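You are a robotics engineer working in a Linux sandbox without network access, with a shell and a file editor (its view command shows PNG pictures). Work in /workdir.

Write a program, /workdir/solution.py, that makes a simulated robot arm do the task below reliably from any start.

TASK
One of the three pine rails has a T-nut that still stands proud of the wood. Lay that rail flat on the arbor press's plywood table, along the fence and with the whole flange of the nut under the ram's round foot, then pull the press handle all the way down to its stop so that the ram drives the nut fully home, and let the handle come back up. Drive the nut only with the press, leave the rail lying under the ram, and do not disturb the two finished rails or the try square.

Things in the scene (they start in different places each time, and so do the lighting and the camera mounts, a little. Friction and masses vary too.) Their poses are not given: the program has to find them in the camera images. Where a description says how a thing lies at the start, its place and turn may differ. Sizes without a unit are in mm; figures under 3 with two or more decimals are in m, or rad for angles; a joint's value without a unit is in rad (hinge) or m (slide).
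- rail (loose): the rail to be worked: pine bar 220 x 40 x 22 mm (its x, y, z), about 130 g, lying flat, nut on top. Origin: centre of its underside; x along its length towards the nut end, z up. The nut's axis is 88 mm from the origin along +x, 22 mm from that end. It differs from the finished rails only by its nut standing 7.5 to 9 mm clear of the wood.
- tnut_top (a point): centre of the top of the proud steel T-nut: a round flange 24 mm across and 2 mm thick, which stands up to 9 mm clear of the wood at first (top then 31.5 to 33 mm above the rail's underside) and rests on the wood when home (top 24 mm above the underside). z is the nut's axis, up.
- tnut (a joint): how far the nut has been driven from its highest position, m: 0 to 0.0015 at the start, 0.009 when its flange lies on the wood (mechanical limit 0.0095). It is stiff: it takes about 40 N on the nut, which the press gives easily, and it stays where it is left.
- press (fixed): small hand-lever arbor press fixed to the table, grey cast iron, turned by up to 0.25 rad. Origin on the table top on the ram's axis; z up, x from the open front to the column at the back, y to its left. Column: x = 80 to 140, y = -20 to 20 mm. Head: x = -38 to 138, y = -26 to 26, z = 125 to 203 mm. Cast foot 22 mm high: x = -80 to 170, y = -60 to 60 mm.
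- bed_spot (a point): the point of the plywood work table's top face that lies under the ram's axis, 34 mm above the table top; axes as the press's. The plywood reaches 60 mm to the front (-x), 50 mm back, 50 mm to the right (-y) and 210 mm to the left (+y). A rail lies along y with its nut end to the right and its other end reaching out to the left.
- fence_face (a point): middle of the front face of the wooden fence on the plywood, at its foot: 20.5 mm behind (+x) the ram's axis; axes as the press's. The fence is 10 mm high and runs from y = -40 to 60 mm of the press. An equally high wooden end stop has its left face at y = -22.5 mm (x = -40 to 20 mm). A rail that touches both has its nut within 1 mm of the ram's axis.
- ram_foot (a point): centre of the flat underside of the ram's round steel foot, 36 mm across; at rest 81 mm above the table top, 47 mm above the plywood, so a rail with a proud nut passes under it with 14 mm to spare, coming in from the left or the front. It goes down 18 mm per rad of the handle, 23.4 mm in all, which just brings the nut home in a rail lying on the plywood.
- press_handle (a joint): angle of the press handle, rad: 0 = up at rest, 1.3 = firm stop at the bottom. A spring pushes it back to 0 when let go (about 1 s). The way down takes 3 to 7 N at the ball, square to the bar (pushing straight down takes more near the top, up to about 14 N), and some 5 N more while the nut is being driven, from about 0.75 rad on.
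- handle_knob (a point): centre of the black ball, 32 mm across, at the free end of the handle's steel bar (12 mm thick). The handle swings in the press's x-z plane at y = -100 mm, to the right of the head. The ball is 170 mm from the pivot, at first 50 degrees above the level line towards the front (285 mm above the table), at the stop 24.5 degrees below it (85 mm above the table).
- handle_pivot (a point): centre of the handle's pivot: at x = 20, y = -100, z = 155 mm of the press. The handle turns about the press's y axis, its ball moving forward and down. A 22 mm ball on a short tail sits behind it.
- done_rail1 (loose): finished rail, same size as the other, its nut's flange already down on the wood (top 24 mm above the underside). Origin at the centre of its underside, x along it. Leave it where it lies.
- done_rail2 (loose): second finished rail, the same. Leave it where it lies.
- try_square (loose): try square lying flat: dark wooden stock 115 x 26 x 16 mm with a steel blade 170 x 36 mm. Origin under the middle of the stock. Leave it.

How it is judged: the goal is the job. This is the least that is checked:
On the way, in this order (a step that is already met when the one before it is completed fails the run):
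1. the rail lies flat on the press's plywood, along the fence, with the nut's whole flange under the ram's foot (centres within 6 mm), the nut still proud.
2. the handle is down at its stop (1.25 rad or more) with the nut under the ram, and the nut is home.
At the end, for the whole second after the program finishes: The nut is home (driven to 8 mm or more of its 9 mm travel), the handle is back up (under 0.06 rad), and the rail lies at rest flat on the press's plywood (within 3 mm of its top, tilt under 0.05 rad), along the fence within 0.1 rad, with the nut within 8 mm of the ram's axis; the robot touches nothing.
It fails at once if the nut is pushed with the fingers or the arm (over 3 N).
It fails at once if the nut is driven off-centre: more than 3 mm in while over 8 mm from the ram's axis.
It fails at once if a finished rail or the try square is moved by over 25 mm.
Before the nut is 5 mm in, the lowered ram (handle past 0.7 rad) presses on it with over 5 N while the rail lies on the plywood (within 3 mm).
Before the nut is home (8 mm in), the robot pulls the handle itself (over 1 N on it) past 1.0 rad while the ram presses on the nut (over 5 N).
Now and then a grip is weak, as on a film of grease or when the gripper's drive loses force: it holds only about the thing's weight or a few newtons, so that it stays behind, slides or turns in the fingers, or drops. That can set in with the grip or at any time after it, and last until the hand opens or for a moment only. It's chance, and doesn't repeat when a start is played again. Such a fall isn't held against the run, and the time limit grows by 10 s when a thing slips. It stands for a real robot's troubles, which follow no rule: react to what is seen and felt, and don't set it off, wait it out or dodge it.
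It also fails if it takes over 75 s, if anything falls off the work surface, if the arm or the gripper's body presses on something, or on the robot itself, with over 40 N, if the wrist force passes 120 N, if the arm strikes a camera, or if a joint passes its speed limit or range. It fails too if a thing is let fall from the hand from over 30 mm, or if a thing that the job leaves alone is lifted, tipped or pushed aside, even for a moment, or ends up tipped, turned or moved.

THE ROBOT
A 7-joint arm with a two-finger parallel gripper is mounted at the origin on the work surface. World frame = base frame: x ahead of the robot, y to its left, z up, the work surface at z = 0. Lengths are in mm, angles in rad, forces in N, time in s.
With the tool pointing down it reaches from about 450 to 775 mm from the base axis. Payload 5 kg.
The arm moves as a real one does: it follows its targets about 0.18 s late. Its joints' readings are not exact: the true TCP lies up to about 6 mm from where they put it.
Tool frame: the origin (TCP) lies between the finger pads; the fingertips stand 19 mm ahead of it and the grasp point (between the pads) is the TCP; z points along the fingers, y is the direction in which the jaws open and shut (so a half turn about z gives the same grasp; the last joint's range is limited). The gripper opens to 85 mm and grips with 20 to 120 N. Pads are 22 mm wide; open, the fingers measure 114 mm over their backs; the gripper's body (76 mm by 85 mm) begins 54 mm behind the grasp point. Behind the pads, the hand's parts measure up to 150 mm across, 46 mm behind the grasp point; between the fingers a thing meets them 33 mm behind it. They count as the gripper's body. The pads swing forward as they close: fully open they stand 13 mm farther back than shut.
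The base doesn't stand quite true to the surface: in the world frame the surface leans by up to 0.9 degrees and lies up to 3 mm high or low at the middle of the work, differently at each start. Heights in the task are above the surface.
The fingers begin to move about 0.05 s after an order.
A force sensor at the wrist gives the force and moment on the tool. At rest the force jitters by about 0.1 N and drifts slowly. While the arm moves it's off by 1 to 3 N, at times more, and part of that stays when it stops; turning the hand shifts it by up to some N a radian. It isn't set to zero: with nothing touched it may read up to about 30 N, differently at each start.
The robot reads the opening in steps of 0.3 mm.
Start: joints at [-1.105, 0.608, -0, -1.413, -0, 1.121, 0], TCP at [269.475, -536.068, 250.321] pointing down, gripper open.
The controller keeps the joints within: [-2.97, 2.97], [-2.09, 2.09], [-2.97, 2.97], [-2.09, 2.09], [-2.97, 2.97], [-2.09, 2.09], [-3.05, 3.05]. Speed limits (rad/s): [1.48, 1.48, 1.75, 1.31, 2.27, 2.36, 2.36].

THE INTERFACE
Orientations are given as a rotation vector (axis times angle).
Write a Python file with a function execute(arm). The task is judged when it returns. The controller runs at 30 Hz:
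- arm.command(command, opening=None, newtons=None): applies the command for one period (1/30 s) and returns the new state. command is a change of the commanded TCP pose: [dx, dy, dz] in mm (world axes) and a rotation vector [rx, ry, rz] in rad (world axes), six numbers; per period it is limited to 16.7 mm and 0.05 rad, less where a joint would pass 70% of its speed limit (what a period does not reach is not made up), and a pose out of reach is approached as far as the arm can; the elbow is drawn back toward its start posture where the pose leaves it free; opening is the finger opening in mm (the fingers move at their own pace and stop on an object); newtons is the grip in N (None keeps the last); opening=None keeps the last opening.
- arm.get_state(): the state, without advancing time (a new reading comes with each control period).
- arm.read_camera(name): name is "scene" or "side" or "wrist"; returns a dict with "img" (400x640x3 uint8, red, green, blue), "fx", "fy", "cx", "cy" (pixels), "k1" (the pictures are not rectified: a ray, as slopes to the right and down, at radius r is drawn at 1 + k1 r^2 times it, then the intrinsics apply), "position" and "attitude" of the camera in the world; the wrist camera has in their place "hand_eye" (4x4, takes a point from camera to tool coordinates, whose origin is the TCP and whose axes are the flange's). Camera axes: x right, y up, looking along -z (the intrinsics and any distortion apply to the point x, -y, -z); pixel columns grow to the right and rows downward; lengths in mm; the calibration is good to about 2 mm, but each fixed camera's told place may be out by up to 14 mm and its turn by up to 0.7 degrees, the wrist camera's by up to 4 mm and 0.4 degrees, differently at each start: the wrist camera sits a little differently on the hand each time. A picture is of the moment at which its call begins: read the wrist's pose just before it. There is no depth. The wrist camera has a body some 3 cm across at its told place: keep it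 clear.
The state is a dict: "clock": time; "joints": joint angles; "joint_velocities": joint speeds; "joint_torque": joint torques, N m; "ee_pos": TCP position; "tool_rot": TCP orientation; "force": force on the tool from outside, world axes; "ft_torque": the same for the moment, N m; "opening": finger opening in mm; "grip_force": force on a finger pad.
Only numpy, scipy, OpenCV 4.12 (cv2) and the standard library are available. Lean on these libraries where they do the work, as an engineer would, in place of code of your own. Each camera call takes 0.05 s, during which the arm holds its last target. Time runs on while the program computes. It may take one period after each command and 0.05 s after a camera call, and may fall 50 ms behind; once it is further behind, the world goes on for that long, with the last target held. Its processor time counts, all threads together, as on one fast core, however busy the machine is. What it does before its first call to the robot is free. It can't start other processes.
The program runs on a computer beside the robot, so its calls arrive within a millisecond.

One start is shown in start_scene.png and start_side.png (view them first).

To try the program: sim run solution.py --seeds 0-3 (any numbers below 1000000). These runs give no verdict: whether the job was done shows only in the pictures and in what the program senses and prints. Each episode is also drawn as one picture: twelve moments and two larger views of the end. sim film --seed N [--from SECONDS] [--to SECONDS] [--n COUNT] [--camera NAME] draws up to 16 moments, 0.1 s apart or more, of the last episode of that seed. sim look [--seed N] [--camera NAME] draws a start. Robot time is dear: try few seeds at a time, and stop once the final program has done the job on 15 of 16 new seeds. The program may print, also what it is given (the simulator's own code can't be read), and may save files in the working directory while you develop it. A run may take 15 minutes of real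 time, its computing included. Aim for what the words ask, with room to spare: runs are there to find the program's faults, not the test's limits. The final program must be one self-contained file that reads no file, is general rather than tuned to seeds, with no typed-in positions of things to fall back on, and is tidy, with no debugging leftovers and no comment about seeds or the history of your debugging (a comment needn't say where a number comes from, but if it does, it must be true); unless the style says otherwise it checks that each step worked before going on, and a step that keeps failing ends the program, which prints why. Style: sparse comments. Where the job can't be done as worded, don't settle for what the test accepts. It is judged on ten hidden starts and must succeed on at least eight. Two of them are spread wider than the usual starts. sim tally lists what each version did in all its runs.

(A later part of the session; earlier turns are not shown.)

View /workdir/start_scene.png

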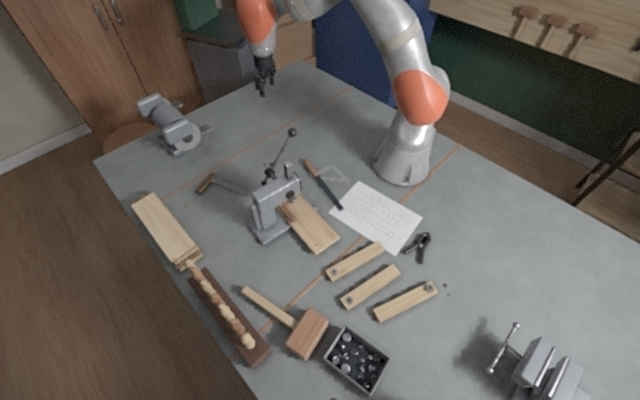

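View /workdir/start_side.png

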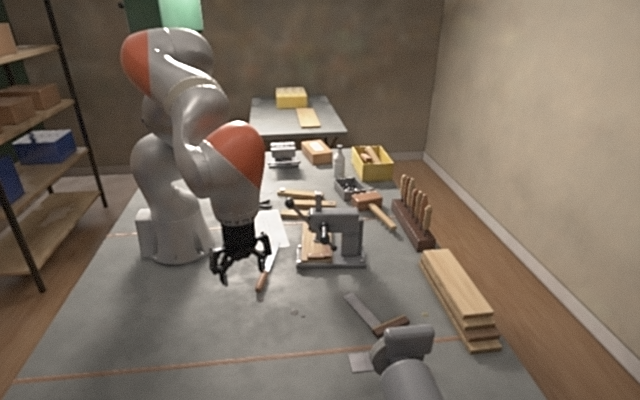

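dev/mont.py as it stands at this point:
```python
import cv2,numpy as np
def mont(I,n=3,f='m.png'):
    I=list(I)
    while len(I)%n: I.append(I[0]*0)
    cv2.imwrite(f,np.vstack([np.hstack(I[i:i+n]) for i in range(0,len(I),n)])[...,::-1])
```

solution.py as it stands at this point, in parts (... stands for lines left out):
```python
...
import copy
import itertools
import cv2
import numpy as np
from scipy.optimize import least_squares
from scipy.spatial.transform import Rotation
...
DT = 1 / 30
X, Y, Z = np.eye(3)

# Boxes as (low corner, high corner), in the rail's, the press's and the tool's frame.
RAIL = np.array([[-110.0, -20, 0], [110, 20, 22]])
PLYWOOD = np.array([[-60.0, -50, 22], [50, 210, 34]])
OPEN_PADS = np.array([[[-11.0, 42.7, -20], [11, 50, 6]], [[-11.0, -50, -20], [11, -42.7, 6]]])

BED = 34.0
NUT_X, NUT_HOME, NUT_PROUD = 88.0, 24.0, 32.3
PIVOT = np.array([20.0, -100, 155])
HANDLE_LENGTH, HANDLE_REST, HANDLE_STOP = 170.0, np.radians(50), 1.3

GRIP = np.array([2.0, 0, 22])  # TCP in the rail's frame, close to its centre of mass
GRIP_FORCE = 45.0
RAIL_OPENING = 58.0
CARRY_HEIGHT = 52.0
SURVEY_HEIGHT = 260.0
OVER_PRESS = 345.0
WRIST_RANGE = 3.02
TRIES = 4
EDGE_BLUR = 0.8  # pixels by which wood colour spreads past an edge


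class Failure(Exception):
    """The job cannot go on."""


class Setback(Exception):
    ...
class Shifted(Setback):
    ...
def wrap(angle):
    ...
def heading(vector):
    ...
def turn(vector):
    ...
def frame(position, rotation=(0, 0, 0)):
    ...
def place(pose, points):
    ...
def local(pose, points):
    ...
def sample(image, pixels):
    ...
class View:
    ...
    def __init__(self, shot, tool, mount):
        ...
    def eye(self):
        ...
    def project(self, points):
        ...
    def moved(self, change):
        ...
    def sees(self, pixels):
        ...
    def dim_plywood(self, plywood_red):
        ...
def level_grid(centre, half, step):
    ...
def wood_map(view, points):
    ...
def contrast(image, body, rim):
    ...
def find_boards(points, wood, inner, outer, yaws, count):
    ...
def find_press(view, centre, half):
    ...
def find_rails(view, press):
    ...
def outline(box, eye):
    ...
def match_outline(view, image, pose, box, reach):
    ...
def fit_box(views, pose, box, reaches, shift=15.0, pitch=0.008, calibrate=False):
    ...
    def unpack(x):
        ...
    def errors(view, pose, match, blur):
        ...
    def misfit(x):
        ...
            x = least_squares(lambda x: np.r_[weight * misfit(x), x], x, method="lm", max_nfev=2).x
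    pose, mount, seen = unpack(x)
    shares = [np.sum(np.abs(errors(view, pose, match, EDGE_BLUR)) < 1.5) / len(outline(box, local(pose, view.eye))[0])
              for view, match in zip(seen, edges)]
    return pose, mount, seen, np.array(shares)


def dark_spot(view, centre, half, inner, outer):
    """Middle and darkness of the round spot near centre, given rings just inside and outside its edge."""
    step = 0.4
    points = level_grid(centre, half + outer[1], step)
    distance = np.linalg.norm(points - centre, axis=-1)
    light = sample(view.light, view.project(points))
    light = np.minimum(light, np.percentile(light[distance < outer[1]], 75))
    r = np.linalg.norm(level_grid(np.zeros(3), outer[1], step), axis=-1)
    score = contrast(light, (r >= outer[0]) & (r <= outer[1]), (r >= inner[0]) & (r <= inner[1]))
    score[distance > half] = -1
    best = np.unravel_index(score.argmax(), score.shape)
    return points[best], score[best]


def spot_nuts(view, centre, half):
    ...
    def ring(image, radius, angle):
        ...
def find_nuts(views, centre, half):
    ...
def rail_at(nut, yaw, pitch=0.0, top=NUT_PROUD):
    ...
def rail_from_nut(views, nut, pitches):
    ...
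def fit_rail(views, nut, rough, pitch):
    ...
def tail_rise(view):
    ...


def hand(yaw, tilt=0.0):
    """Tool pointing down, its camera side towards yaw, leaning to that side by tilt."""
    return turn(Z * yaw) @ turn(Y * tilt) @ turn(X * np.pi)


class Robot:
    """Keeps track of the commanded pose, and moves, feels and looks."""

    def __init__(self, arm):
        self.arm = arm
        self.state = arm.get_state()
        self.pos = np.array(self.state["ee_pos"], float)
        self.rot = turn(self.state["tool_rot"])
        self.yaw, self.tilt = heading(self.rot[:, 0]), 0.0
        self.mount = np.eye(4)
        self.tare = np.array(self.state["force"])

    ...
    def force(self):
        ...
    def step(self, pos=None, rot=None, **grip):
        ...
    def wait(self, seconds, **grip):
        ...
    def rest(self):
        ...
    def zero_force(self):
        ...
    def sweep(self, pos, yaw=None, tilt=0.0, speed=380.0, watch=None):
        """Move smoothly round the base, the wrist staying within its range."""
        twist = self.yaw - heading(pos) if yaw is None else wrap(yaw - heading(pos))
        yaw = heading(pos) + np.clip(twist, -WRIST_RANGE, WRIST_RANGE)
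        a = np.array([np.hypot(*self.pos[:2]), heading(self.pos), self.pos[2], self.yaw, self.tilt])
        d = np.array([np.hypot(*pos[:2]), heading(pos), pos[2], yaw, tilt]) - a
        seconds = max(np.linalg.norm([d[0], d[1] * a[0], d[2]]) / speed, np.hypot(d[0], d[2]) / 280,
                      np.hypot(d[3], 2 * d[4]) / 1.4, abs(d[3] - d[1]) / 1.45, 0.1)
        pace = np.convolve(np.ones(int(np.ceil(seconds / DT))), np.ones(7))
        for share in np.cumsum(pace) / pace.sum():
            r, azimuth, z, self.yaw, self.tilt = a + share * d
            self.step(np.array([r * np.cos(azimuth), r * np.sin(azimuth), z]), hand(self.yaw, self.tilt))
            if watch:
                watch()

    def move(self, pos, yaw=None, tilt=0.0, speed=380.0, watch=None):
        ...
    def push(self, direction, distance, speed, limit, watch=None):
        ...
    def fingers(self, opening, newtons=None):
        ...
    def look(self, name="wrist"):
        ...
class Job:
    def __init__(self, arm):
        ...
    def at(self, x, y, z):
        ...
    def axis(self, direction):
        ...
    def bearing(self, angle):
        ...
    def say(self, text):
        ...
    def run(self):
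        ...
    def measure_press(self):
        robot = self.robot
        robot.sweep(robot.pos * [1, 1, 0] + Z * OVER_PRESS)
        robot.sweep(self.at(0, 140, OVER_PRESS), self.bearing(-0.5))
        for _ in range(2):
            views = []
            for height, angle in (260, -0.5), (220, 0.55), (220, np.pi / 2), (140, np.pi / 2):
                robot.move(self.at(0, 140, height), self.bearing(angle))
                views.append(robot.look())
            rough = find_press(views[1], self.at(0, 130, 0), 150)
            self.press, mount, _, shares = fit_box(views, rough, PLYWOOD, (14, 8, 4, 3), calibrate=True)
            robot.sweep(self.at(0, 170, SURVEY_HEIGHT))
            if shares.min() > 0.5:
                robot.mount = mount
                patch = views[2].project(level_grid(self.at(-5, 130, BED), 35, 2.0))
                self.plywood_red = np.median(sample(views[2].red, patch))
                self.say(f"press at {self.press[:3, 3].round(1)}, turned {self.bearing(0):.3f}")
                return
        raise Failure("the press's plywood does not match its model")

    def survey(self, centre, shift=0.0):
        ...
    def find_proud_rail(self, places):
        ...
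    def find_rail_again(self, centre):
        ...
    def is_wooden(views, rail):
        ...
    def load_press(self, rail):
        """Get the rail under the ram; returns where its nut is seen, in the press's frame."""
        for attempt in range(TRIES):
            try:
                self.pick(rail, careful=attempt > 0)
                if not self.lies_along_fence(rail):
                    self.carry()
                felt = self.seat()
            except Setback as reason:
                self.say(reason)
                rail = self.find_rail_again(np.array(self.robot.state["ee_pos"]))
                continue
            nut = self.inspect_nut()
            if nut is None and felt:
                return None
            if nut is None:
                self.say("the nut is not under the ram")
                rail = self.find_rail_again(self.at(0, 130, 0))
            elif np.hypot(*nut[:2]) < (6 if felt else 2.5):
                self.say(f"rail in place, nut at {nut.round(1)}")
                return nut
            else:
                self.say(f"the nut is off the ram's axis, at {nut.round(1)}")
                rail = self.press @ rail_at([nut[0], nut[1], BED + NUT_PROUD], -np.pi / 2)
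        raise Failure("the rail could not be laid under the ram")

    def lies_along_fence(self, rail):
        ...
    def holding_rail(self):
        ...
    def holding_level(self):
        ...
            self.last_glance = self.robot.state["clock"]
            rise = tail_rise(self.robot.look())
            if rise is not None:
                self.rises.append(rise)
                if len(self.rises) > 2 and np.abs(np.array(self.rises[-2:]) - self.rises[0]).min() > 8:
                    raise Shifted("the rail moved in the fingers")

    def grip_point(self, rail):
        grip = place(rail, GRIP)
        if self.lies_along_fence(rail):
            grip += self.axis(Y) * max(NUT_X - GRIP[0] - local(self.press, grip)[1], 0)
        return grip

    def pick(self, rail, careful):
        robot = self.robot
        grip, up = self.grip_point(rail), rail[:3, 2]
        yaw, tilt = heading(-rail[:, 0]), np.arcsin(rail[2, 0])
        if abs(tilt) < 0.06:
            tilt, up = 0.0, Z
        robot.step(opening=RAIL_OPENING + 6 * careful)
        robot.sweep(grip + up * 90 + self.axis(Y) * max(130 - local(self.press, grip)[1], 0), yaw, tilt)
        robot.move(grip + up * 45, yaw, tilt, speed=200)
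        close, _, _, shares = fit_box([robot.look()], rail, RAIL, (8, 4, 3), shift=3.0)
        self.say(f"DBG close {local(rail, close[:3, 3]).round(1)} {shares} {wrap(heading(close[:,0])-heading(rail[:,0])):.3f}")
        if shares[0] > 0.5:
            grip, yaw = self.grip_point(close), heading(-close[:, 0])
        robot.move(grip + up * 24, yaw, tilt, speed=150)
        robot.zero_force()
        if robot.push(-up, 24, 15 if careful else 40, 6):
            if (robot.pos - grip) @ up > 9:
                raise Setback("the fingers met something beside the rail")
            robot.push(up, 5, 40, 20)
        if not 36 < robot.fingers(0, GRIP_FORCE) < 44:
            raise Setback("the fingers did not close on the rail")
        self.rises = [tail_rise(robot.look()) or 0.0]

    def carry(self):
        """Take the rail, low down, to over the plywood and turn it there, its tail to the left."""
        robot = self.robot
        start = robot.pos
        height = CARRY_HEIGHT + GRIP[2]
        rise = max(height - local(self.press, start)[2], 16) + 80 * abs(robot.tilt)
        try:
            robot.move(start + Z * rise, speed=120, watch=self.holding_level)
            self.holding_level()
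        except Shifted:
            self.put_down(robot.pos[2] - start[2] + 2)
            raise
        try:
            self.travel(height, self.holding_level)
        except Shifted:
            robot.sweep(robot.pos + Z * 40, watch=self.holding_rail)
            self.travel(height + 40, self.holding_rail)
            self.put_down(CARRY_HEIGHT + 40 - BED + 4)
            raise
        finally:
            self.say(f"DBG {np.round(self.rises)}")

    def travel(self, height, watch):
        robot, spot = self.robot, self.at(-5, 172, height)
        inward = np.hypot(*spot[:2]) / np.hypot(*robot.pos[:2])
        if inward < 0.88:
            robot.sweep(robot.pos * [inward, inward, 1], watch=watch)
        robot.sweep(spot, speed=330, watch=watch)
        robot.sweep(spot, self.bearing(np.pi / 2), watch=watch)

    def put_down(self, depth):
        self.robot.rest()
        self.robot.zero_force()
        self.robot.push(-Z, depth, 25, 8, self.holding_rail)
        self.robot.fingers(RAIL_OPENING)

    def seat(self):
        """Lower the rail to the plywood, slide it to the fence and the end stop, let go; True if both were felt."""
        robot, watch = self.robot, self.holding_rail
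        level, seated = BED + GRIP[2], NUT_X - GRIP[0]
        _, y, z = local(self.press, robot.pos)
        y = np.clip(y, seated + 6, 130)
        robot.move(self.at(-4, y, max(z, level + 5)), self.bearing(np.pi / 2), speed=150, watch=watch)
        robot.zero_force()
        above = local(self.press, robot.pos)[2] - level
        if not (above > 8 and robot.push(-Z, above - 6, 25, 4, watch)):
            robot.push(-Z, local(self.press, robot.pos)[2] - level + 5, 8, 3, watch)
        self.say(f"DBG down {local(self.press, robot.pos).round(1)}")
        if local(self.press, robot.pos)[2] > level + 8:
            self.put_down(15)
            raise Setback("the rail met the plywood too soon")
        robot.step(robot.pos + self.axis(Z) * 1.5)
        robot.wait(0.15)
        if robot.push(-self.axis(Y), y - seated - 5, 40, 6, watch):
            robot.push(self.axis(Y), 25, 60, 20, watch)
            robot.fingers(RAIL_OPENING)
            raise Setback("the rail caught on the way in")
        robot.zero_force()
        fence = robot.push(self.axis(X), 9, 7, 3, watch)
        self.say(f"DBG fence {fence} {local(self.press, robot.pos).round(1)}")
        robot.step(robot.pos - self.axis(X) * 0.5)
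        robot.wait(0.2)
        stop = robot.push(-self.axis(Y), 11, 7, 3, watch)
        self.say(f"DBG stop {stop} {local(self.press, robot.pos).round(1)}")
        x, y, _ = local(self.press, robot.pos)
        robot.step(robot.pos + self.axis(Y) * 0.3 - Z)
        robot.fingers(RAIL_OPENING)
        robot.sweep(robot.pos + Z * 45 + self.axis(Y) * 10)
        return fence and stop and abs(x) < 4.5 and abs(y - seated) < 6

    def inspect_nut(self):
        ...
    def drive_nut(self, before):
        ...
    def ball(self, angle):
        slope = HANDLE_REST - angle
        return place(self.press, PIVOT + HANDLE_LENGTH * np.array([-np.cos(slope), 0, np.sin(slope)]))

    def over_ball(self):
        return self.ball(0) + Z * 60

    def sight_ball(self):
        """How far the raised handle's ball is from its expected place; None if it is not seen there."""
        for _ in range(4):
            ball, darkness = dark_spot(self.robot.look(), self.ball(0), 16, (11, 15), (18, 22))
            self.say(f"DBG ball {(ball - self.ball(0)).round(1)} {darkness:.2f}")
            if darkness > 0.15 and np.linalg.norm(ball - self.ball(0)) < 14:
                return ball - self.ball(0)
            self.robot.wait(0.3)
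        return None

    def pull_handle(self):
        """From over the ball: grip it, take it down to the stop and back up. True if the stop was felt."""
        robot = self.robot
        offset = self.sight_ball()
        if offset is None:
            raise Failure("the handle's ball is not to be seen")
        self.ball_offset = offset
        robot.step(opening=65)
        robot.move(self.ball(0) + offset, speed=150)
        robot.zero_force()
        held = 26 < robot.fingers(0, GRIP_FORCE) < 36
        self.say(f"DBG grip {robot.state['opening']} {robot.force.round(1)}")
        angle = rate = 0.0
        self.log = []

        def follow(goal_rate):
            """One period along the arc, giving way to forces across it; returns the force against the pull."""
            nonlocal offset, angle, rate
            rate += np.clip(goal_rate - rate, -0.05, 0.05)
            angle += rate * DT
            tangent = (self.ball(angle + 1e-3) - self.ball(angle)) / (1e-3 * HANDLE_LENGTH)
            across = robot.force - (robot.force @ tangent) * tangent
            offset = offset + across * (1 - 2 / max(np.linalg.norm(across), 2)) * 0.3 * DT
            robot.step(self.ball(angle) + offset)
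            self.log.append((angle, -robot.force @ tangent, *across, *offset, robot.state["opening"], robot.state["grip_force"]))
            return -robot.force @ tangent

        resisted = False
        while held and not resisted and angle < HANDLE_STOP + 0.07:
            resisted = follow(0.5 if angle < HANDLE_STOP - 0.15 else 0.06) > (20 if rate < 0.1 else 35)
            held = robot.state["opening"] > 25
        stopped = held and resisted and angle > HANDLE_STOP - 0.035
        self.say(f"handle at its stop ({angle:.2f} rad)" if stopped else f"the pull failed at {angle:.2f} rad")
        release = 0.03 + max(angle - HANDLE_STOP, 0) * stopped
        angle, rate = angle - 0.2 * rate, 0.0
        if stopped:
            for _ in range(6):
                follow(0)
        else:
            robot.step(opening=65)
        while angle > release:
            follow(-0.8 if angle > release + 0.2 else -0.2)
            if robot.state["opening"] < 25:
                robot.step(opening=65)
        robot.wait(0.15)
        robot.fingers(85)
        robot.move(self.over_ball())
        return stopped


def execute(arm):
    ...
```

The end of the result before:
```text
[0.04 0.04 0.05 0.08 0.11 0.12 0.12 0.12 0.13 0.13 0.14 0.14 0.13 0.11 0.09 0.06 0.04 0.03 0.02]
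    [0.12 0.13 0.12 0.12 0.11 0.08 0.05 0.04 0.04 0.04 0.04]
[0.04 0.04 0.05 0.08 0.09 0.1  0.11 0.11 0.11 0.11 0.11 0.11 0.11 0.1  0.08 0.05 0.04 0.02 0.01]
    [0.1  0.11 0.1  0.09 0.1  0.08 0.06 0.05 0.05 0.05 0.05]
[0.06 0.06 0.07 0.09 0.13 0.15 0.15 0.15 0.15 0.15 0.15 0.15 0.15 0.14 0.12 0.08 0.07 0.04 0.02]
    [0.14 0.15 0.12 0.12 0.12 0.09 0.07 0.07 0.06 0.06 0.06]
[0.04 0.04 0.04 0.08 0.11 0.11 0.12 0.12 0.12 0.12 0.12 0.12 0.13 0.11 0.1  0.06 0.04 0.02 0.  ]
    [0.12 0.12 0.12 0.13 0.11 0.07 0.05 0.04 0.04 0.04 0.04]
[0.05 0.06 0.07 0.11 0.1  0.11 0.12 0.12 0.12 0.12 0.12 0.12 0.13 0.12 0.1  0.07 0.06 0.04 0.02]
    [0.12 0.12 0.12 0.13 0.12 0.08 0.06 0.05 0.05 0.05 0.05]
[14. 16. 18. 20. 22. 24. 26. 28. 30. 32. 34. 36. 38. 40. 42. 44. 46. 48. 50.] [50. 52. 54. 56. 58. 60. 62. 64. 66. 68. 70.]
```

```bash
cd /workdir; python3 - <<'E'
exec(open('dev/ed.py').read())
sub('''def dark_spot''','''def align_to_fence(views, press):
    """Slide the press along its y axis until the left end of the reddish fence is where it is seen."""
    shifts = np.arange(-25, 25, 0.25)
    line = np.array([(x, FENCE_END, BED) for x in np.arange(26, 38.0)])
    points = place(press, line + Y * shifts[:, None, None])
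    red = sum(sample(view.red, view.project(points)).mean(1) for view in views)
    return press @ frame(Y * shifts[8 + np.argmax(red[:-16] - red[16:])])


def dark_spot''')
sub('BED = 34.0\n','BED, FENCE_END = 34.0, 60.0\n')
sub('WRIST_RANGE = 3.02\n','''WRIST_RANGE = 3.02
SHOULDER_HEIGHT, WRIST_TO_TCP = 360.0, 280.0
FOLDED_REACH = 421.0  # least distance from shoulder to wrist, with the elbow short of its limit
''')
sub('''            self.press, mount, _, shares = fit_box(views, rough, PLYWOOD, (14, 8, 4, 3), calibrate=True)
''','''            rough, mount, seen, _ = fit_box(views, rough, PLYWOOD, (14, 8, 4), calibrate=True)
            views = [view.moved(mount) for view in views]
            press, extra, seen, shares = fit_box(views, align_to_fence(seen, rough), PLYWOOD, (5, 4, 3), calibrate=True)
            self.press = align_to_fence(seen, press)
            self.say(f"DBG {local(rough, press[:3,3]).round(1)} {local(press, self.press[:3,3]).round(1)} {shares} {mount[:3,3].round(1)} {extra[:3,3].round(1)}")
''')
sub('robot.mount = mount\n','robot.mount = mount @ extra\n')
sub('sample(views[2].red, patch)','sample(seen[2].red, patch)')
sub('patch = views[2].project','patch = seen[2].project')
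sub('''class Robot:''','''def cramped(pos, rot):
    """By how much the wrist would be too near the base for the elbow's range."""
    x, y, z = pos - WRIST_TO_TCP * rot[:, 2]
    return max(np.sqrt(max(FOLDED_REACH ** 2 - (z - SHOULDER_HEIGHT) ** 2, 0)) - np.hypot(x, y), 0)


class Robot:''')
sub('''        """Move smoothly round the base, the wrist staying within its range."""''','''        """Move smoothly round the base; the wrist stays within its range, and leans out when near the base."""''')
sub('''            self.step(np.array([r * np.cos(azimuth), r * np.sin(azimuth), z]), hand(self.yaw, self.tilt))
''','''            outward = turn(Z * azimuth)
            point, rot = outward @ [r, 0, z], hand(self.yaw, self.tilt)
            self.lean = cramped(point, rot) / WRIST_TO_TCP
            self.step(point, turn(outward @ Y * self.lean) @ rot)
''')
sub('self.yaw, self.tilt = heading(self.rot[:, 0]), 0.0','self.yaw, self.tilt, self.lean = heading(self.rot[:, 0]), 0.0, 0.0')
sub('''                if not self.lies_along_fence(rail):
                    self.carry()
                felt = self.seat()''','''                square = self.lies_along_fence(rail) or self.carry()
                felt = self.seat(square)''')
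between('    def carry(self)','    def travel','''    def carry(self):
        """Take the rail, low down, over the plywood and turn its tail to the left; True if it is square in the hand."""
        robot = self.robot
        start, square = robot.pos, robot.lean < 0.025
        height = CARRY_HEIGHT + GRIP[2] + 110 * robot.lean
        rise = max(height - local(self.press, start)[2], 16) + 80 * abs(robot.tilt)
        try:
            robot.move(start + Z * rise, tilt=robot.tilt, speed=120, watch=self.holding_level)
            self.holding_level()
        except Shifted:
            self.put_down(robot.pos[2] - start[2] + 2)
            raise
        try:
            self.travel(height, self.holding_level)
        except Shifted as reason:
            self.say(reason)
            robot.sweep(robot.pos + Z * 35, watch=self.holding_rail)
            self.travel(height + 35, self.holding_rail)
            return False
        finally:
            self.say(f"DBG {np.round(self.rises)}")
        return square

''')
between('    def seat(self)','        robot.step(robot.pos + self.axis(Z) * 1.5)','''    def touch_down(self):
        """Lower the rail until it meets the plywood; returns how much sooner than expected it did."""
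        robot = self.robot

        def above():
            return local(self.press, robot.pos)[2] - BED - GRIP[2]

        robot.zero_force()
        if not (above() > 8 and robot.push(-Z, above() - 6, 25, 8, self.holding_rail)):
            robot.push(-Z, above() + 5, 8, 3, self.holding_rail)
        self.say(f"DBG down {local(self.press, robot.pos).round(1)}")
        return above()

    def seat(self, square):
        """Lower the rail to the plywood, slide it to the fence and the end stop, let go; True if both were felt."""
        robot, watch = self.robot, self.holding_rail
        level, seated = BED + GRIP[2], NUT_X - GRIP[0]
        _, y, z = local(self.press, robot.pos)
        y = np.clip(y, seated + 6, 135 if square else 160)
        robot.move(self.at(-4, y, max(z, level + 5)), self.bearing(np.pi / 2), speed=150, watch=watch)
        if self.touch_down() > 6 or not square:
            self.say("taking a fresh grip on the plywood")
            robot.fingers(RAIL_OPENING)
            robot.zero_force()
            robot.push(-Z, max(local(self.press, robot.pos)[2] - level, 0.1), 25, 6)
            self.close_on_rail()
''')
sub('''        if not 36 < robot.fingers(0, GRIP_FORCE) < 44:
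            raise Setback("the fingers did not close on the rail")
''','''        self.close_on_rail()
''')
sub('''    def grip_point(''','''    def close_on_rail(self):
        if not 36 < self.robot.fingers(0, GRIP_FORCE) < 44:
            raise Setback("the fingers did not close on the rail")

    def grip_point(''')
sub('''        robot.move(self.ball(0) + offset, speed=150)
''','''        robot.move(self.ball(0) + offset, tilt=self.pull_tilt(), speed=150)
''')
sub('''    def sight_ball''','''    def pull_tilt(self):
        """The least lean of the hand towards the press with which the arm can follow the whole arc."""
        arc = [self.ball(angle) for angle in np.linspace(0, HANDLE_STOP + 0.07, 15)]
        for tilt in np.arange(0, 0.4, 0.02):
            if not any(cramped(point, hand(self.bearing(0), tilt)) for point in arc):
                return tilt
        raise Failure("the handle is too near the base to be pulled")

    def sight_ball''')
sub('''            resisted = follow(0.5 if angle < HANDLE_STOP - 0.15 else 0.06) > (20 if rate < 0.1 else 35)
''','''            resistance = follow(0.5 if angle < HANDLE_STOP - 0.15 else 0.06)
            resisted = (rate < 0.1 and resistance > 20) or np.linalg.norm(robot.force) > 40
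''')
save()
E
cat solution.py dev/harness.py > dev/run.py; sim run dev/run.py --seeds 6,8,3,14-16
```

```text
seed 6: ran (51.01 s, 0.64 s of it while the program computed)
  peaks (forces smoothed over 0.04 s; joint_speed as a share of its limit): {'wrist_N': 26.67, 'joint_speed': 0.69}
  printed:
      7.9 s  DBG [  1.  -14.5  -0.7] [-0.   0.5 -0. ] [0.5942623  0.77459016 0.81967213 0.70901639] [-0.2 -0.5 -4.4] [-0.5  1.6  0.9]
      9.0 s  press at [ 651.9 -107.8   -1.3], turned -0.063
     11.8 s  rail at [497. 158.   5.], the top of its nut 31.1 mm high
     14.8 s  DBG close [ 1.3 -0.1 -4.9] [0.81707317] -0.003
     22.3 s  DBG [ 3.  3.  1.  1.  1. -3. -2. -3. -1.]
     23.9 s  DBG down [ -3.9 134.9  63.5]
     23.9 s  taking a fresh grip on the plywood
     27.6 s  DBG fence True [ 0.6 90.9 57.5]
     28.5 s  DBG stop True [ 0.1 87.7 57.5]
     32.7 s  DBG [0.67213115 0.78688525] [[ 1.7 -0.9 66.9]]
     32.7 s  rail in place, nut at [ 1.7 -0.9 66.9]
     35.2 s  DBG ball [-2.4  4.4  0. ] 0.81
     36.9 s  DBG grip 29.835 [-2.1  0.3  4.9]
     41.2 s  handle at its stop (1.33 rad)
     45.0 s  DBG ball [-2.4  4.4  0. ] 0.81
     49.7 s  DBG [0.66803279 0.78278689] [[ 1.2 -0.3 58.8]]
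     49.7 s  the nut went in by 8.1 mm
    saved 17646
seed 8: ran (48.11 s, 0.78 s of it while the program computed)
  peaks (forces smoothed over 0.04 s; joint_speed as a share of its limit): {'wrist_N': 37.09, 'joint_speed': 0.67}
  printed:
      8.2 s  DBG [-0.1  0.2 -0.1] [ 0.  -0.3  0. ] [0.7295082  0.77868852 0.89344262 0.75      ] [ 1.9  2.4 -1.4] [ 0.1  1.  -0.6]
      9.1 s  press at [ 473.8 -124.5   -0.9], turned -0.094
     11.9 s  rail at [489. 322.   0.], the top of its nut 31.4 mm high
     14.3 s  DBG close [-1.   2.2 -5.3] [0.8902439] 0.001
     19.9 s  DBG [ 0.  0.  0.  0.  0.  0.  0.  0. -0.]
     22.8 s  DBG down [ -3.9 135.2  54. ]
     25.2 s  DBG fence True [ 0.1 91.2 55.5]
     26.2 s  DBG stop True [-0.4 87.4 55.5]
     30.1 s  DBG [0.58606557 0.79098361] [[ 0.9 -2.4 66.5]]
     30.1 s  rail in place, nut at [ 0.9 -2.4 66.5]
     32.6 s  DBG ball [-1.6  1.2  0. ] 0.82
     34.3 s  DBG grip 29.835 [-2.5 -5.9  5.8]
     38.6 s  handle at its stop (1.32 rad)
     42.4 s  DBG ball [-1.6  1.2  0. ] 0.82
     46.8 s  DBG [0.58196721 0.76639344] [[ 0.7 -0.7 58.8]]
     46.8 s  the nut went in by 7.6 mm
    saved 8056
seed 3: ran (64.78 s, 0.78 s of it while the program computed)
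  peaks (forces smoothed over 0.04 s; joint_speed as a share of its limit): {'wrist_N': 26.61, 'joint_speed': 0.68}
  printed:
      7.5 s  DBG [-0.  -0.1  0.1] [ 0.  -0.8  0. ] [0.75819672 0.82377049 0.92213115 0.70081967] [ 0.   2.3 -2.4] [-0.2  0.2 -0. ]
      8.4 s  press at [ 547.8 -321.6   -3.9], turned -0.065
     11.4 s  rail at [395.  65.  -2.], the top of its nut 25.1 mm high
     13.9 s  rail at [506. 254.   0.], the top of its nut 32.9 mm high
     17.0 s  DBG close [ 0.3  0.4 -2.5] [0.82317073] 0.000
     19.6 s  the rail slipped out of the fingers
     23.8 s  DBG [-239.8  585.6   73.9] None 0.24 -2.26 None
     23.8 s  DBG [-39.7 650.9  38.9] 32.38737895922946 0.00 1.00 (np.float64(-0.0), np.float64(1.01))
     27.1 s  DBG close [-0.3  0.4 -2.5] [0.82317073] 0.002
     36.2 s  DBG [-2. -2. -2. -3. -3. -5. -3. -4. -3. -3. -3.]
     38.7 s  DBG down [ -3.9 135.1  57.6]
     41.1 s  DBG fence True [ 0.6 91.1 59.1]
     42.7 s  DBG stop True [ 0.1 83.8 59.1]
     46.7 s  DBG [0.55327869 0.79508197] [[ 0.8 -1.8 66.4]]
     46.7 s  rail in place, nut at [ 0.8 -1.8 66.4]
     49.1 s  DBG ball [-4.4  0.4  0. ] 1.00
     50.8 s  DBG grip 29.835 [-1.6 -1.   4.5]
     55.1 s  handle at its stop (1.33 rad)
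     58.9 s  DBG ball [-4.4  0.4  0. ] 1.00
     63.4 s  DBG [0.55737705 0.78278689] [[ 0.8 -1.1 58.1]]
     63.4 s  the nut went in by 8.3 mm
    saved 4642
seed 14: ran (50.37 s, 0.87 s of it while the program computed)
  peaks (forces smoothed over 0.04 s; joint_speed as a share of its limit): {'wrist_N': 28.45, 'joint_speed': 0.68}
  printed:
      7.8 s  DBG [ 0.1 -0.   0.1] [ 0.   0.5 -0. ] [0.74590164 0.77868852 0.89344262 0.68032787] [-1.2  3.8 -1.1] [-0.2  0.8 -0.1]
      8.8 s  press at [ 554.9 -275.6   -0.5], turned -0.011
     11.8 s  rail at [629.  57.   0.], the top of its nut 25.0 mm high
     14.1 s  rail at [522. 199.  -1.], the top of its nut 32.5 mm high
     15.7 s  DBG close [ 0.7 -0.9 -2.1] [0.85365854] 0.000
     22.0 s  DBG [ 0. -0. -0. -0. -2. -3. -2. -2. -2. -2.]
     24.6 s  DBG down [ -4.  135.1  56.5]
     27.1 s  DBG fence True [ 0.9 91.1 58. ]
     28.1 s  DBG stop True [ 0.4 87.5 58. ]
     32.1 s  DBG [0.68852459 0.64754098] [[ 1.6  0.5 67.6]]
     32.1 s  rail in place, nut at [ 1.6  0.5 67.6]
     34.6 s  DBG ball [-2.4  3.2  0. ] 0.68
     36.3 s  DBG grip 29.835 [-1.6 -0.1  4.5]
     40.6 s  handle at its stop (1.33 rad)
     44.4 s  DBG ball [-2.4  3.2  0. ] 0.67
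     48.9 s  DBG [0.68852459 0.64344262] [[ 2.   0.7 58.9]]
     48.9 s  the nut went in by 8.7 mm
    saved 12461
seed 15: ran (49.46 s, 0.59 s of it while the program computed)
  peaks (forces smoothed over 0.04 s; joint_speed as a share of its limit): {'wrist_N': 27.42, 'joint_speed': 0.67}
  printed:
      8.0 s  DBG [-0.1  0.5 -1.3] [0. 0. 0.] [0.74590164 0.75819672 0.87295082 0.69672131] [ 3.5  0.9 -2.9] [-0.2  1.1 -0.9]
      8.9 s  press at [ 524.6 -153.5   -5.3], turned 0.169
     14.1 s  rail at [431. 253.  -0.], the top of its nut 33.3 mm high
     15.8 s  DBG close [-1.2 -0.2 -2.3] [0.84756098] -0.001
     21.0 s  DBG [2. 2. 2. 1. 1. 1. 0. 2.]
     24.0 s  DBG down [ -3.8 134.6  53.7]
     26.5 s  DBG fence True [ 1.2 90.6 55.2]
     27.4 s  DBG stop True [ 0.7 87.4 55.2]
     31.4 s  DBG [0.63934426 0.79508197] [[ 1.1  1.1 67.9]]
     31.4 s  rail in place, nut at [ 1.1  1.1 67.9]
     33.9 s  DBG ball [-4.4  3.2  0. ] 0.61
     35.5 s  DBG grip 29.835 [-2.6  2.1  6. ]
     39.8 s  handle at its stop (1.33 rad)
     43.6 s  DBG ball [-4.4  3.2  0. ] 0.60
     48.1 s  DBG [0.6352459  0.78688525] [[ 1.   0.3 59.2]]
     48.1 s  the nut went in by 8.7 mm
    saved 7808
seed 16: ran (48.13 s, 0.54 s of it while the program computed)
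  peaks (forces smoothed over 0.04 s; joint_speed as a share of its limit): {'wrist_N': 27.82, 'joint_speed': 0.68}
  printed:
      7.7 s  DBG [-0.2 -0.1 -0.3] [0. 0. 0.] [0.76229508 0.81967213 0.79918033 0.67622951] [ 1.   2.8 -2.7] [-0.  -0.7 -0.2]
      8.6 s  press at [ 595.6 -264.1    2. ], turned -0.089
     11.6 s  rail at [498.  36.   3.], the top of its nut 24.4 mm high
     11.6 s  rail at [535. 182.   0.], the top of its nut 34.5 mm high
     13.4 s  DBG close [-1.2 -0.3 -2.2] [0.87804878] 0.005
     19.3 s  DBG [ 1.  1.  0. -1. -1. -1. -3. -1. -1. -1. -1.]
     22.1 s  DBG down [ -3.9 135.   54.4]
     24.7 s  DBG fence True [ 1.2 91.  55.9]
     25.9 s  DBG stop True [ 0.7 85.9 55.9]
     29.9 s  DBG [0.58606557 0.81147541] [[ 0.7 -1.1 67.9]]
     29.9 s  rail in place, nut at [ 0.7 -1.1 67.9]
     32.4 s  DBG ball [-2.8  4.4  0. ] 0.68
     34.1 s  DBG grip 29.835 [-1.8  1.2  4.9]
     38.4 s  handle at its stop (1.33 rad)
     42.2 s  DBG ball [-2.8  4.4  0. ] 0.68
     46.8 s  DBG [0.5942623  0.79918033] [[ 1.2 -0.  59. ]]
     46.8 s  the nut went in by 8.9 mm
    saved 11920
seed 3 drawn, picture: /workdir/pics/film_30_3.png
seed 6 drawn, picture: /workdir/pics/film_30_6.png
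seed 8 drawn, picture: /workdir/pics/film_30_8.png
seed 14 drawn, picture: /workdir/pics/film_30_14.png
seed 15 drawn, picture: /workdir/pics/film_30_15.png
seed 16 drawn, picture: /workdir/pics/film_30_16.png
6 run
```

```bash
cd /workdir; cat > dev/t14.py <<'E'
import sys,pickle,time;sys.path[:0]=['dev','.']
from solution import *
from mont import *
np.set_printoptions(precision=2,suppress=True,linewidth=220)
d=pickle.load(open('data/r_7808.pkl','rb'));S=d['shots']
I=[S[k][2]['img'] for k in (0,5,6,7,8)]
V=[View(c,frame(s['ee_pos'],s['tool_rot']),d['mount']) for n,s,c in S]
pl=find_rails(V[0],d['press']);print(pl)
for k,c in zip((5,7),sorted(pl[:3],key=heading)):
  vs=V[k:k+2]
  print([[round(float(s),2) for s,_ in spot_nuts(v,c+Z*28,160)] for v in vs])
  for n in find_nuts(vs,c+Z*28,160):
    r,_,sv,sh=fit_box(vs,rail_from_nut(vs,n,[0])@frame(Z*4),RAIL,(10,5,3));print(k,n,sh,[local(r,m) for m in find_nuts(sv,n,6)])
d=pickle.load(open('data/r_17646.pkl','rb'))
for s in d['log'][::2]:
    if 20<s['clock']<25.2: print(round(s['clock'],2),local(d['press'],s['ee_pos']),s['force'],s['ft_torque'],round(s['opening'],1),round(s['grip_force'],1))
I+=[c['img'] for n,s,c in d['shots'] if 19.5<s['clock']<23][::2][:4]
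d=pickle.load(open('data/r_4642.pkl','rb'))
for s in d['log'][::2]:
    if 18.2<s['clock']<19.9: print(round(s['clock'],2),s['ee_pos'],s['force'],round(s['opening'],1),round(s['grip_force'],1))
mont(I)
E
python3 dev/t14.py
```

View /workdir/m.png

```text
[array([435., 265.,   0.]), array([480., 430.,   0.]), array([570., 155.,   0.]), array([810., 180.,   0.])]
[[1.0], [1.0]]
5 [653.14 126.74  22.12] [0.26 0.28] [array([87.87, -0.87, 24.53])]
[[1.0], [1.0, 0.75, 0.74, 0.74, 0.73]]
7 [385.97 177.92  32.9 ] [0.6  0.95] [array([87.94,  0.14, 33.26])]
20.01 [ -5.28 172.08  73.84] [-3.95 11.83  1.32] [ 0.35  0.18 -0.32] 39.0 45.3
20.12 [ -5.26 172.06  73.85] [-4.36 11.93  0.7 ] [ 0.35  0.19 -0.36] 39.0 45.3
20.19 [ -5.25 172.07  73.87] [-4.48 12.    1.34] [ 0.35  0.2  -0.38] 39.0 45.3
20.26 [ -5.25 172.09  73.87] [-5.46 12.17  0.18] [ 0.35  0.21 -0.41] 39.0 45.3
20.32 [ -5.25 172.09  73.87] [-5.95 12.85 -0.51] [ 0.34  0.21 -0.41] 39.0 45.3
20.39 [ -5.25 172.09  73.86] [-6.08 12.79  0.21] [ 0.34  0.22 -0.44] 39.0 45.3
20.51 [ -5.24 172.07  73.87] [-6.27 12.72  0.6 ] [ 0.33  0.23 -0.45] 39.0 45.3
20.57 [ -5.23 172.08  73.89] [-5.08 11.53  1.66] [ 0.32  0.22 -0.46] 39.0 45.3
20.64 [ -5.23 172.09  73.89] [-6.65 12.09  0.86] [ 0.33  0.22 -0.48] 39.0 45.3
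20.71 [ -5.23 172.09  73.89] [-6.79 12.07  1.17] [ 0.33  0.23 -0.49] 39.0 45.3
20.77 [ -5.23 172.09  73.89] [-6.84 11.02  1.03] [ 0.32  0.24 -0.48] 39.0 45.3
20.89 [ -5.22 172.07  73.89] [-7.22 11.84  0.97] [ 0.31  0.23 -0.48] 39.0 45.3
20.96 [ -5.22 172.08  73.9 ] [-7.09 12.83  0.64] [ 0.3   0.24 -0.48] 39.0 45.3
21.02 [ -5.22 172.09  73.91] [-7.46 11.24  0.18] [ 0.3   0.24 -0.48] 39.0 45.3
21.09 [ -5.22 172.09  73.9 ] [-6.45 11.09  1.42] [ 0.28  0.24 -0.46] 39.0 45.3
21.16 [ -5.22 172.09  73.9 ] [-8.07 10.85  0.04] [ 0.29  0.24 -0.44] 39.0 45.3
21.27 [ -5.21 172.08  73.9 ] [-7.62 12.11 -0.31] [ 0.27  0.25 -0.41] 39.0 45.3
21.34 [ -5.21 172.08  73.91] [-8.03 11.83  0.46] [ 0.26  0.25 -0.41] 39.0 45.3
21.41 [ -5.21 172.09  73.91] [-7.66 10.7   0.43] [ 0.25  0.25 -0.39] 39.0 45.3
21.48 [ -5.21 172.09  73.91] [-7.29 11.47  0.45] [ 0.27  0.25 -0.37] 39.0 45.3
21.54 [ -5.21 172.09  73.91] [-8.16 10.12  0.48] [ 0.27  0.25 -0.34] 39.0 45.3
21.66 [ -5.2  172.08  73.91] [-8.92 10.09  0.59] [ 0.24  0.23 -0.28] 39.0 45.3
21.73 [ -5.2  172.08  73.92] [-9.23 10.57  0.92] [ 0.23  0.24 -0.27] 39.0 45.3
21.79 [ -5.2  172.09  73.92] [-7.78 10.26  0.9 ] [ 0.24  0.24 -0.24] 39.0 45.3
21.86 [ -5.2  172.09  73.92] [-8.2  10.16  1.49] [ 0.23  0.22 -0.2 ] 39.0 45.3
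21.93 [ -5.2  172.09  73.92] [-8.37 10.75  1.03] [ 0.22  0.23 -0.18] 39.0 45.3
22.04 [ -5.19 172.08  73.92] [-8.03  8.57  0.  ] [ 0.22  0.22 -0.12] 39.0 45.3
22.11 [ -5.19 172.08  73.92] [-8.78  8.44 -0.57] [ 0.22  0.22 -0.1 ] 39.0 45.3
22.18 [ -5.19 172.09  73.93] [-8.04  8.53  0.18] [ 0.21  0.21 -0.06] 39.0 45.3
22.24 [ -5.19 172.08  73.93] [-8.39  8.44  0.54] [ 0.2   0.2  -0.03] 39.0 45.3
22.31 [ -5.18 172.09  73.93] [-9.23  8.42 -0.  ] [ 0.21  0.2  -0.  ] 39.0 45.3
22.38 [ -5.18 171.93  73.91] [-7.63  7.92 -0.03] [0.23 0.2  0.02] 39.0 45.3
22.44 [ -5.14 170.96  73.91] [-8.37  8.86  0.07] [0.26 0.2  0.03] 39.0 45.3
22.51 [ -5.01 168.2   73.91] [-7.9   9.15  0.22] [0.28 0.2  0.03] 39.0 45.3
22.57 [ -4.81 163.45  73.91] [-7.67  9.02  0.12] [0.28 0.2  0.03] 39.0 45.3
22.64 [ -4.56 156.76  73.91] [-8.01  9.58 -0.53] [0.23 0.19 0.04] 39.0 45.3
22.71 [ -4.36 149.69  73.91] [-8.43  8.46 -0.58] [0.17 0.19 0.04] 39.0 46.0
22.77 [ -4.25 143.69  73.91] [-7.55  6.88  0.68] [0.14 0.19 0.03] 39.8 13.5
22.84 [ -4.2  139.59  73.91] [-7.32  7.77  0.14] [0.15 0.19 0.04] 39.8 10.2
22.91 [ -4.2  137.31  73.9 ] [-7.67  7.93  0.28] [0.17 0.19 0.04] 38.8 52.0
22.98 [ -4.2  136.15  73.91] [-7.62  8.03  0.22] [0.18 0.19 0.03] 38.8 52.0
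23.04 [ -4.21 135.6   73.91] [-7.73  7.74  0.5 ] [0.2  0.19 0.03] 38.8 52.0
23.11 [ -4.21 135.34  73.91] [-7.88  7.9   0.33] [0.2  0.19 0.03] 38.8 52.0
23.18 [ -4.21 135.21  73.91] [-7.85  7.77  0.27] [0.2  0.19 0.03] 38.8 52.0
23.24 [ -4.21 135.15  73.91] [-7.69  7.82  0.34] [0.19 0.19 0.03] 38.8 52.0
23.31 [ -4.2  135.12  73.9 ] [-7.88  7.96  0.47] [0.2  0.19 0.03] 38.8 52.0
23.38 [ -4.17 135.11  73.51] [-8.05  7.99  0.7 ] [0.2  0.19 0.02] 38.8 52.0
23.44 [ -4.16 135.1   72.59] [-8.09  7.96  0.29] [0.19 0.2  0.03] 38.8 52.0
23.51 [ -4.16 135.09  71.33] [-7.8   7.89  0.32] [0.2  0.2  0.02] 38.8 52.0
23.57 [ -4.16 135.07  69.89] [-7.54  8.11  0.72] [0.2  0.19 0.03] 38.8 52.0
23.64 [ -4.15 135.06  68.38] [-7.42  7.88  0.95] [0.2  0.18 0.03] 38.8 52.0
23.71 [ -4.14 135.05  66.82] [-7.95  8.03  1.62] [0.16 0.22 0.02] 38.8 52.2
23.77 [ -4.08 135.09  65.33] [-8.27  9.49  5.26] [ 0.05  0.32 -0.02] 38.8 52.6
23.84 [ -4.01 135.15  64.01] [-8.14 10.98  7.66] [-0.04  0.4  -0.03] 38.8 53.0
23.91 [ -3.99 135.15  63.15] [-8.04 10.35  6.53] [ 0.02  0.42 -0.05] 38.8 52.9
23.98 [ -4.   135.16  62.9 ] [-7.05  8.05  1.49] [0.12 0.18 0.03] 40.0 1.7
24.04 [ -4.07 135.03  63.03] [-7.47  7.87  1.17] [0.19 0.2  0.03] 49.5 0.0
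24.11 [ -4.07 135.01  63.26] [-7.44  7.88  1.26] [0.2  0.18 0.02] 57.6 0.0
24.18 [ -4.07 135.01  63.39] [-7.59  7.79  1.35] [0.19 0.19 0.02] 57.9 0.0
24.24 [ -4.07 135.01  63.46] [-7.57  7.83  1.23] [0.19 0.19 0.02] 57.9 0.0
24.31 [ -4.07 135.01  63.5 ] [-7.51  7.87  1.22] [0.19 0.19 0.03] 57.9 0.0
24.38 [ -4.07 135.01  63.5 ] [-7.49  7.86  1.48] [0.2  0.19 0.03] 57.9 0.0
24.44 [ -4.04 135.01  63.14] [-7.74  7.86  1.33] [0.19 0.19 0.02] 57.9 0.0
24.51 [ -4.03 135.01  62.27] [-7.71  7.88  1.19] [0.2  0.19 0.03] 57.9 0.0
24.57 [ -4.03 135.    61.08] [-7.65  7.83  1.81] [0.19 0.19 0.03] 57.9 0.0
24.64 [ -4.03 134.99  59.73] [-7.69  8.51  1.67] [0.2  0.19 0.03] 57.9 0.0
24.71 [ -4.03 134.98  58.32] [-8.19  7.87  1.45] [0.19 0.19 0.02] 57.9 0.0
24.77 [ -4.05 134.97  57.21] [-8.21  7.95  1.32] [0.19 0.19 0.03] 57.9 0.0
24.84 [ -4.05 134.96  56.59] [-7.82  8.07  1.29] [0.18 0.18 0.02] 57.9 0.0
24.91 [ -4.04 134.95  56.28] [-7.45  7.9   1.34] [0.19 0.18 0.03] 56.6 0.0
24.98 [ -4.03 134.95  56.13] [-7.56  7.87  1.45] [0.19 0.19 0.03] 47.2 0.0
25.04 [ -3.93 134.95  56.23] [-7.84  7.58  7.36] [0.17 0.14 0.03] 39.0 45.2
25.11 [ -3.81 134.97  56.31] [-7.86  7.83  9.45] [0.17 0.37 0.03] 39.0 46.2
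25.18 [ -3.81 134.97  56.31] [-8.02  7.89  9.39] [0.17 0.4  0.02] 39.0 46.2
18.27 [507.01 256.1   35.72] [ 4.91 -0.4   0.05] 57.9 0.0
18.33 [507.   256.1   33.15] [ 4.57 -0.15  0.89] 57.9 0.0
18.4 [507.   256.09  30.53] [ 4.11 -0.96  0.25] 57.9 0.0
18.47 [507.   256.1   27.89] [ 4.2  -0.59  0.07] 57.9 0.0
18.53 [507.   256.1   25.23] [ 5.18 -0.86  0.27] 57.9 0.0
18.6 [506.97 256.09  22.81] [ 4.78 -0.45 -0.3 ] 57.9 0.0
18.67 [506.94 256.07  21.27] [ 4.14 -0.43 -0.13] 57.9 0.0
18.73 [506.95 256.08  20.47] [ 4.57 -0.51 -0.31] 57.9 0.0
18.8 [506.96 256.09  20.07] [ 4.4  -0.66 -0.11] 52.0 0.0
18.87 [506.97 256.1   19.88] [ 4.41 -0.63  0.06] 42.3 0.0
18.93 [507.17 256.18  20.04] [ 3.38 -1.3  11.08] 39.0 45.6
19.0 [507.18 256.18  20.03] [ 2.95 -1.66 12.13] 39.0 45.7
19.17 [507.12 256.16  19.97] [ 4.77 -0.73 -0.27] 39.5 20.2
19.23 [506.96 256.09  20.22] [ 4.37 -1.09 -1.48] 39.8 12.4
19.3 [506.89 256.07  21.57] [ 4.9  -0.86 -1.55] 39.8 11.6
19.37 [506.86 256.06  24.53] [ 4.21 -1.31 -1.45] 39.8 10.5
19.43 [506.87 256.08  29.26] [ 3.87 -0.99 -1.12] 39.8 8.8
19.55 [507.04 256.14  39.98] [ 5.64 -1.11  1.23] 36.0 0.0
19.62 [507.06 256.17  45.19] [ 4.59 -1.17 -0.14] 25.5 0.0
19.68 [507.06 256.17  50.15] [ 4.84 -0.28  1.32] 28.6 0.0
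19.75 [507.04 256.16  54.26] [ 4.58 -1.26  0.43] 38.5 0.0
19.82 [506.94 256.12  59.21] [ 5.4  -2.6  -0.35] 48.5 0.0
19.88 [506.89 256.11  66.79] [ 3.99 -0.27 -1.21] 58.4 0.0
```

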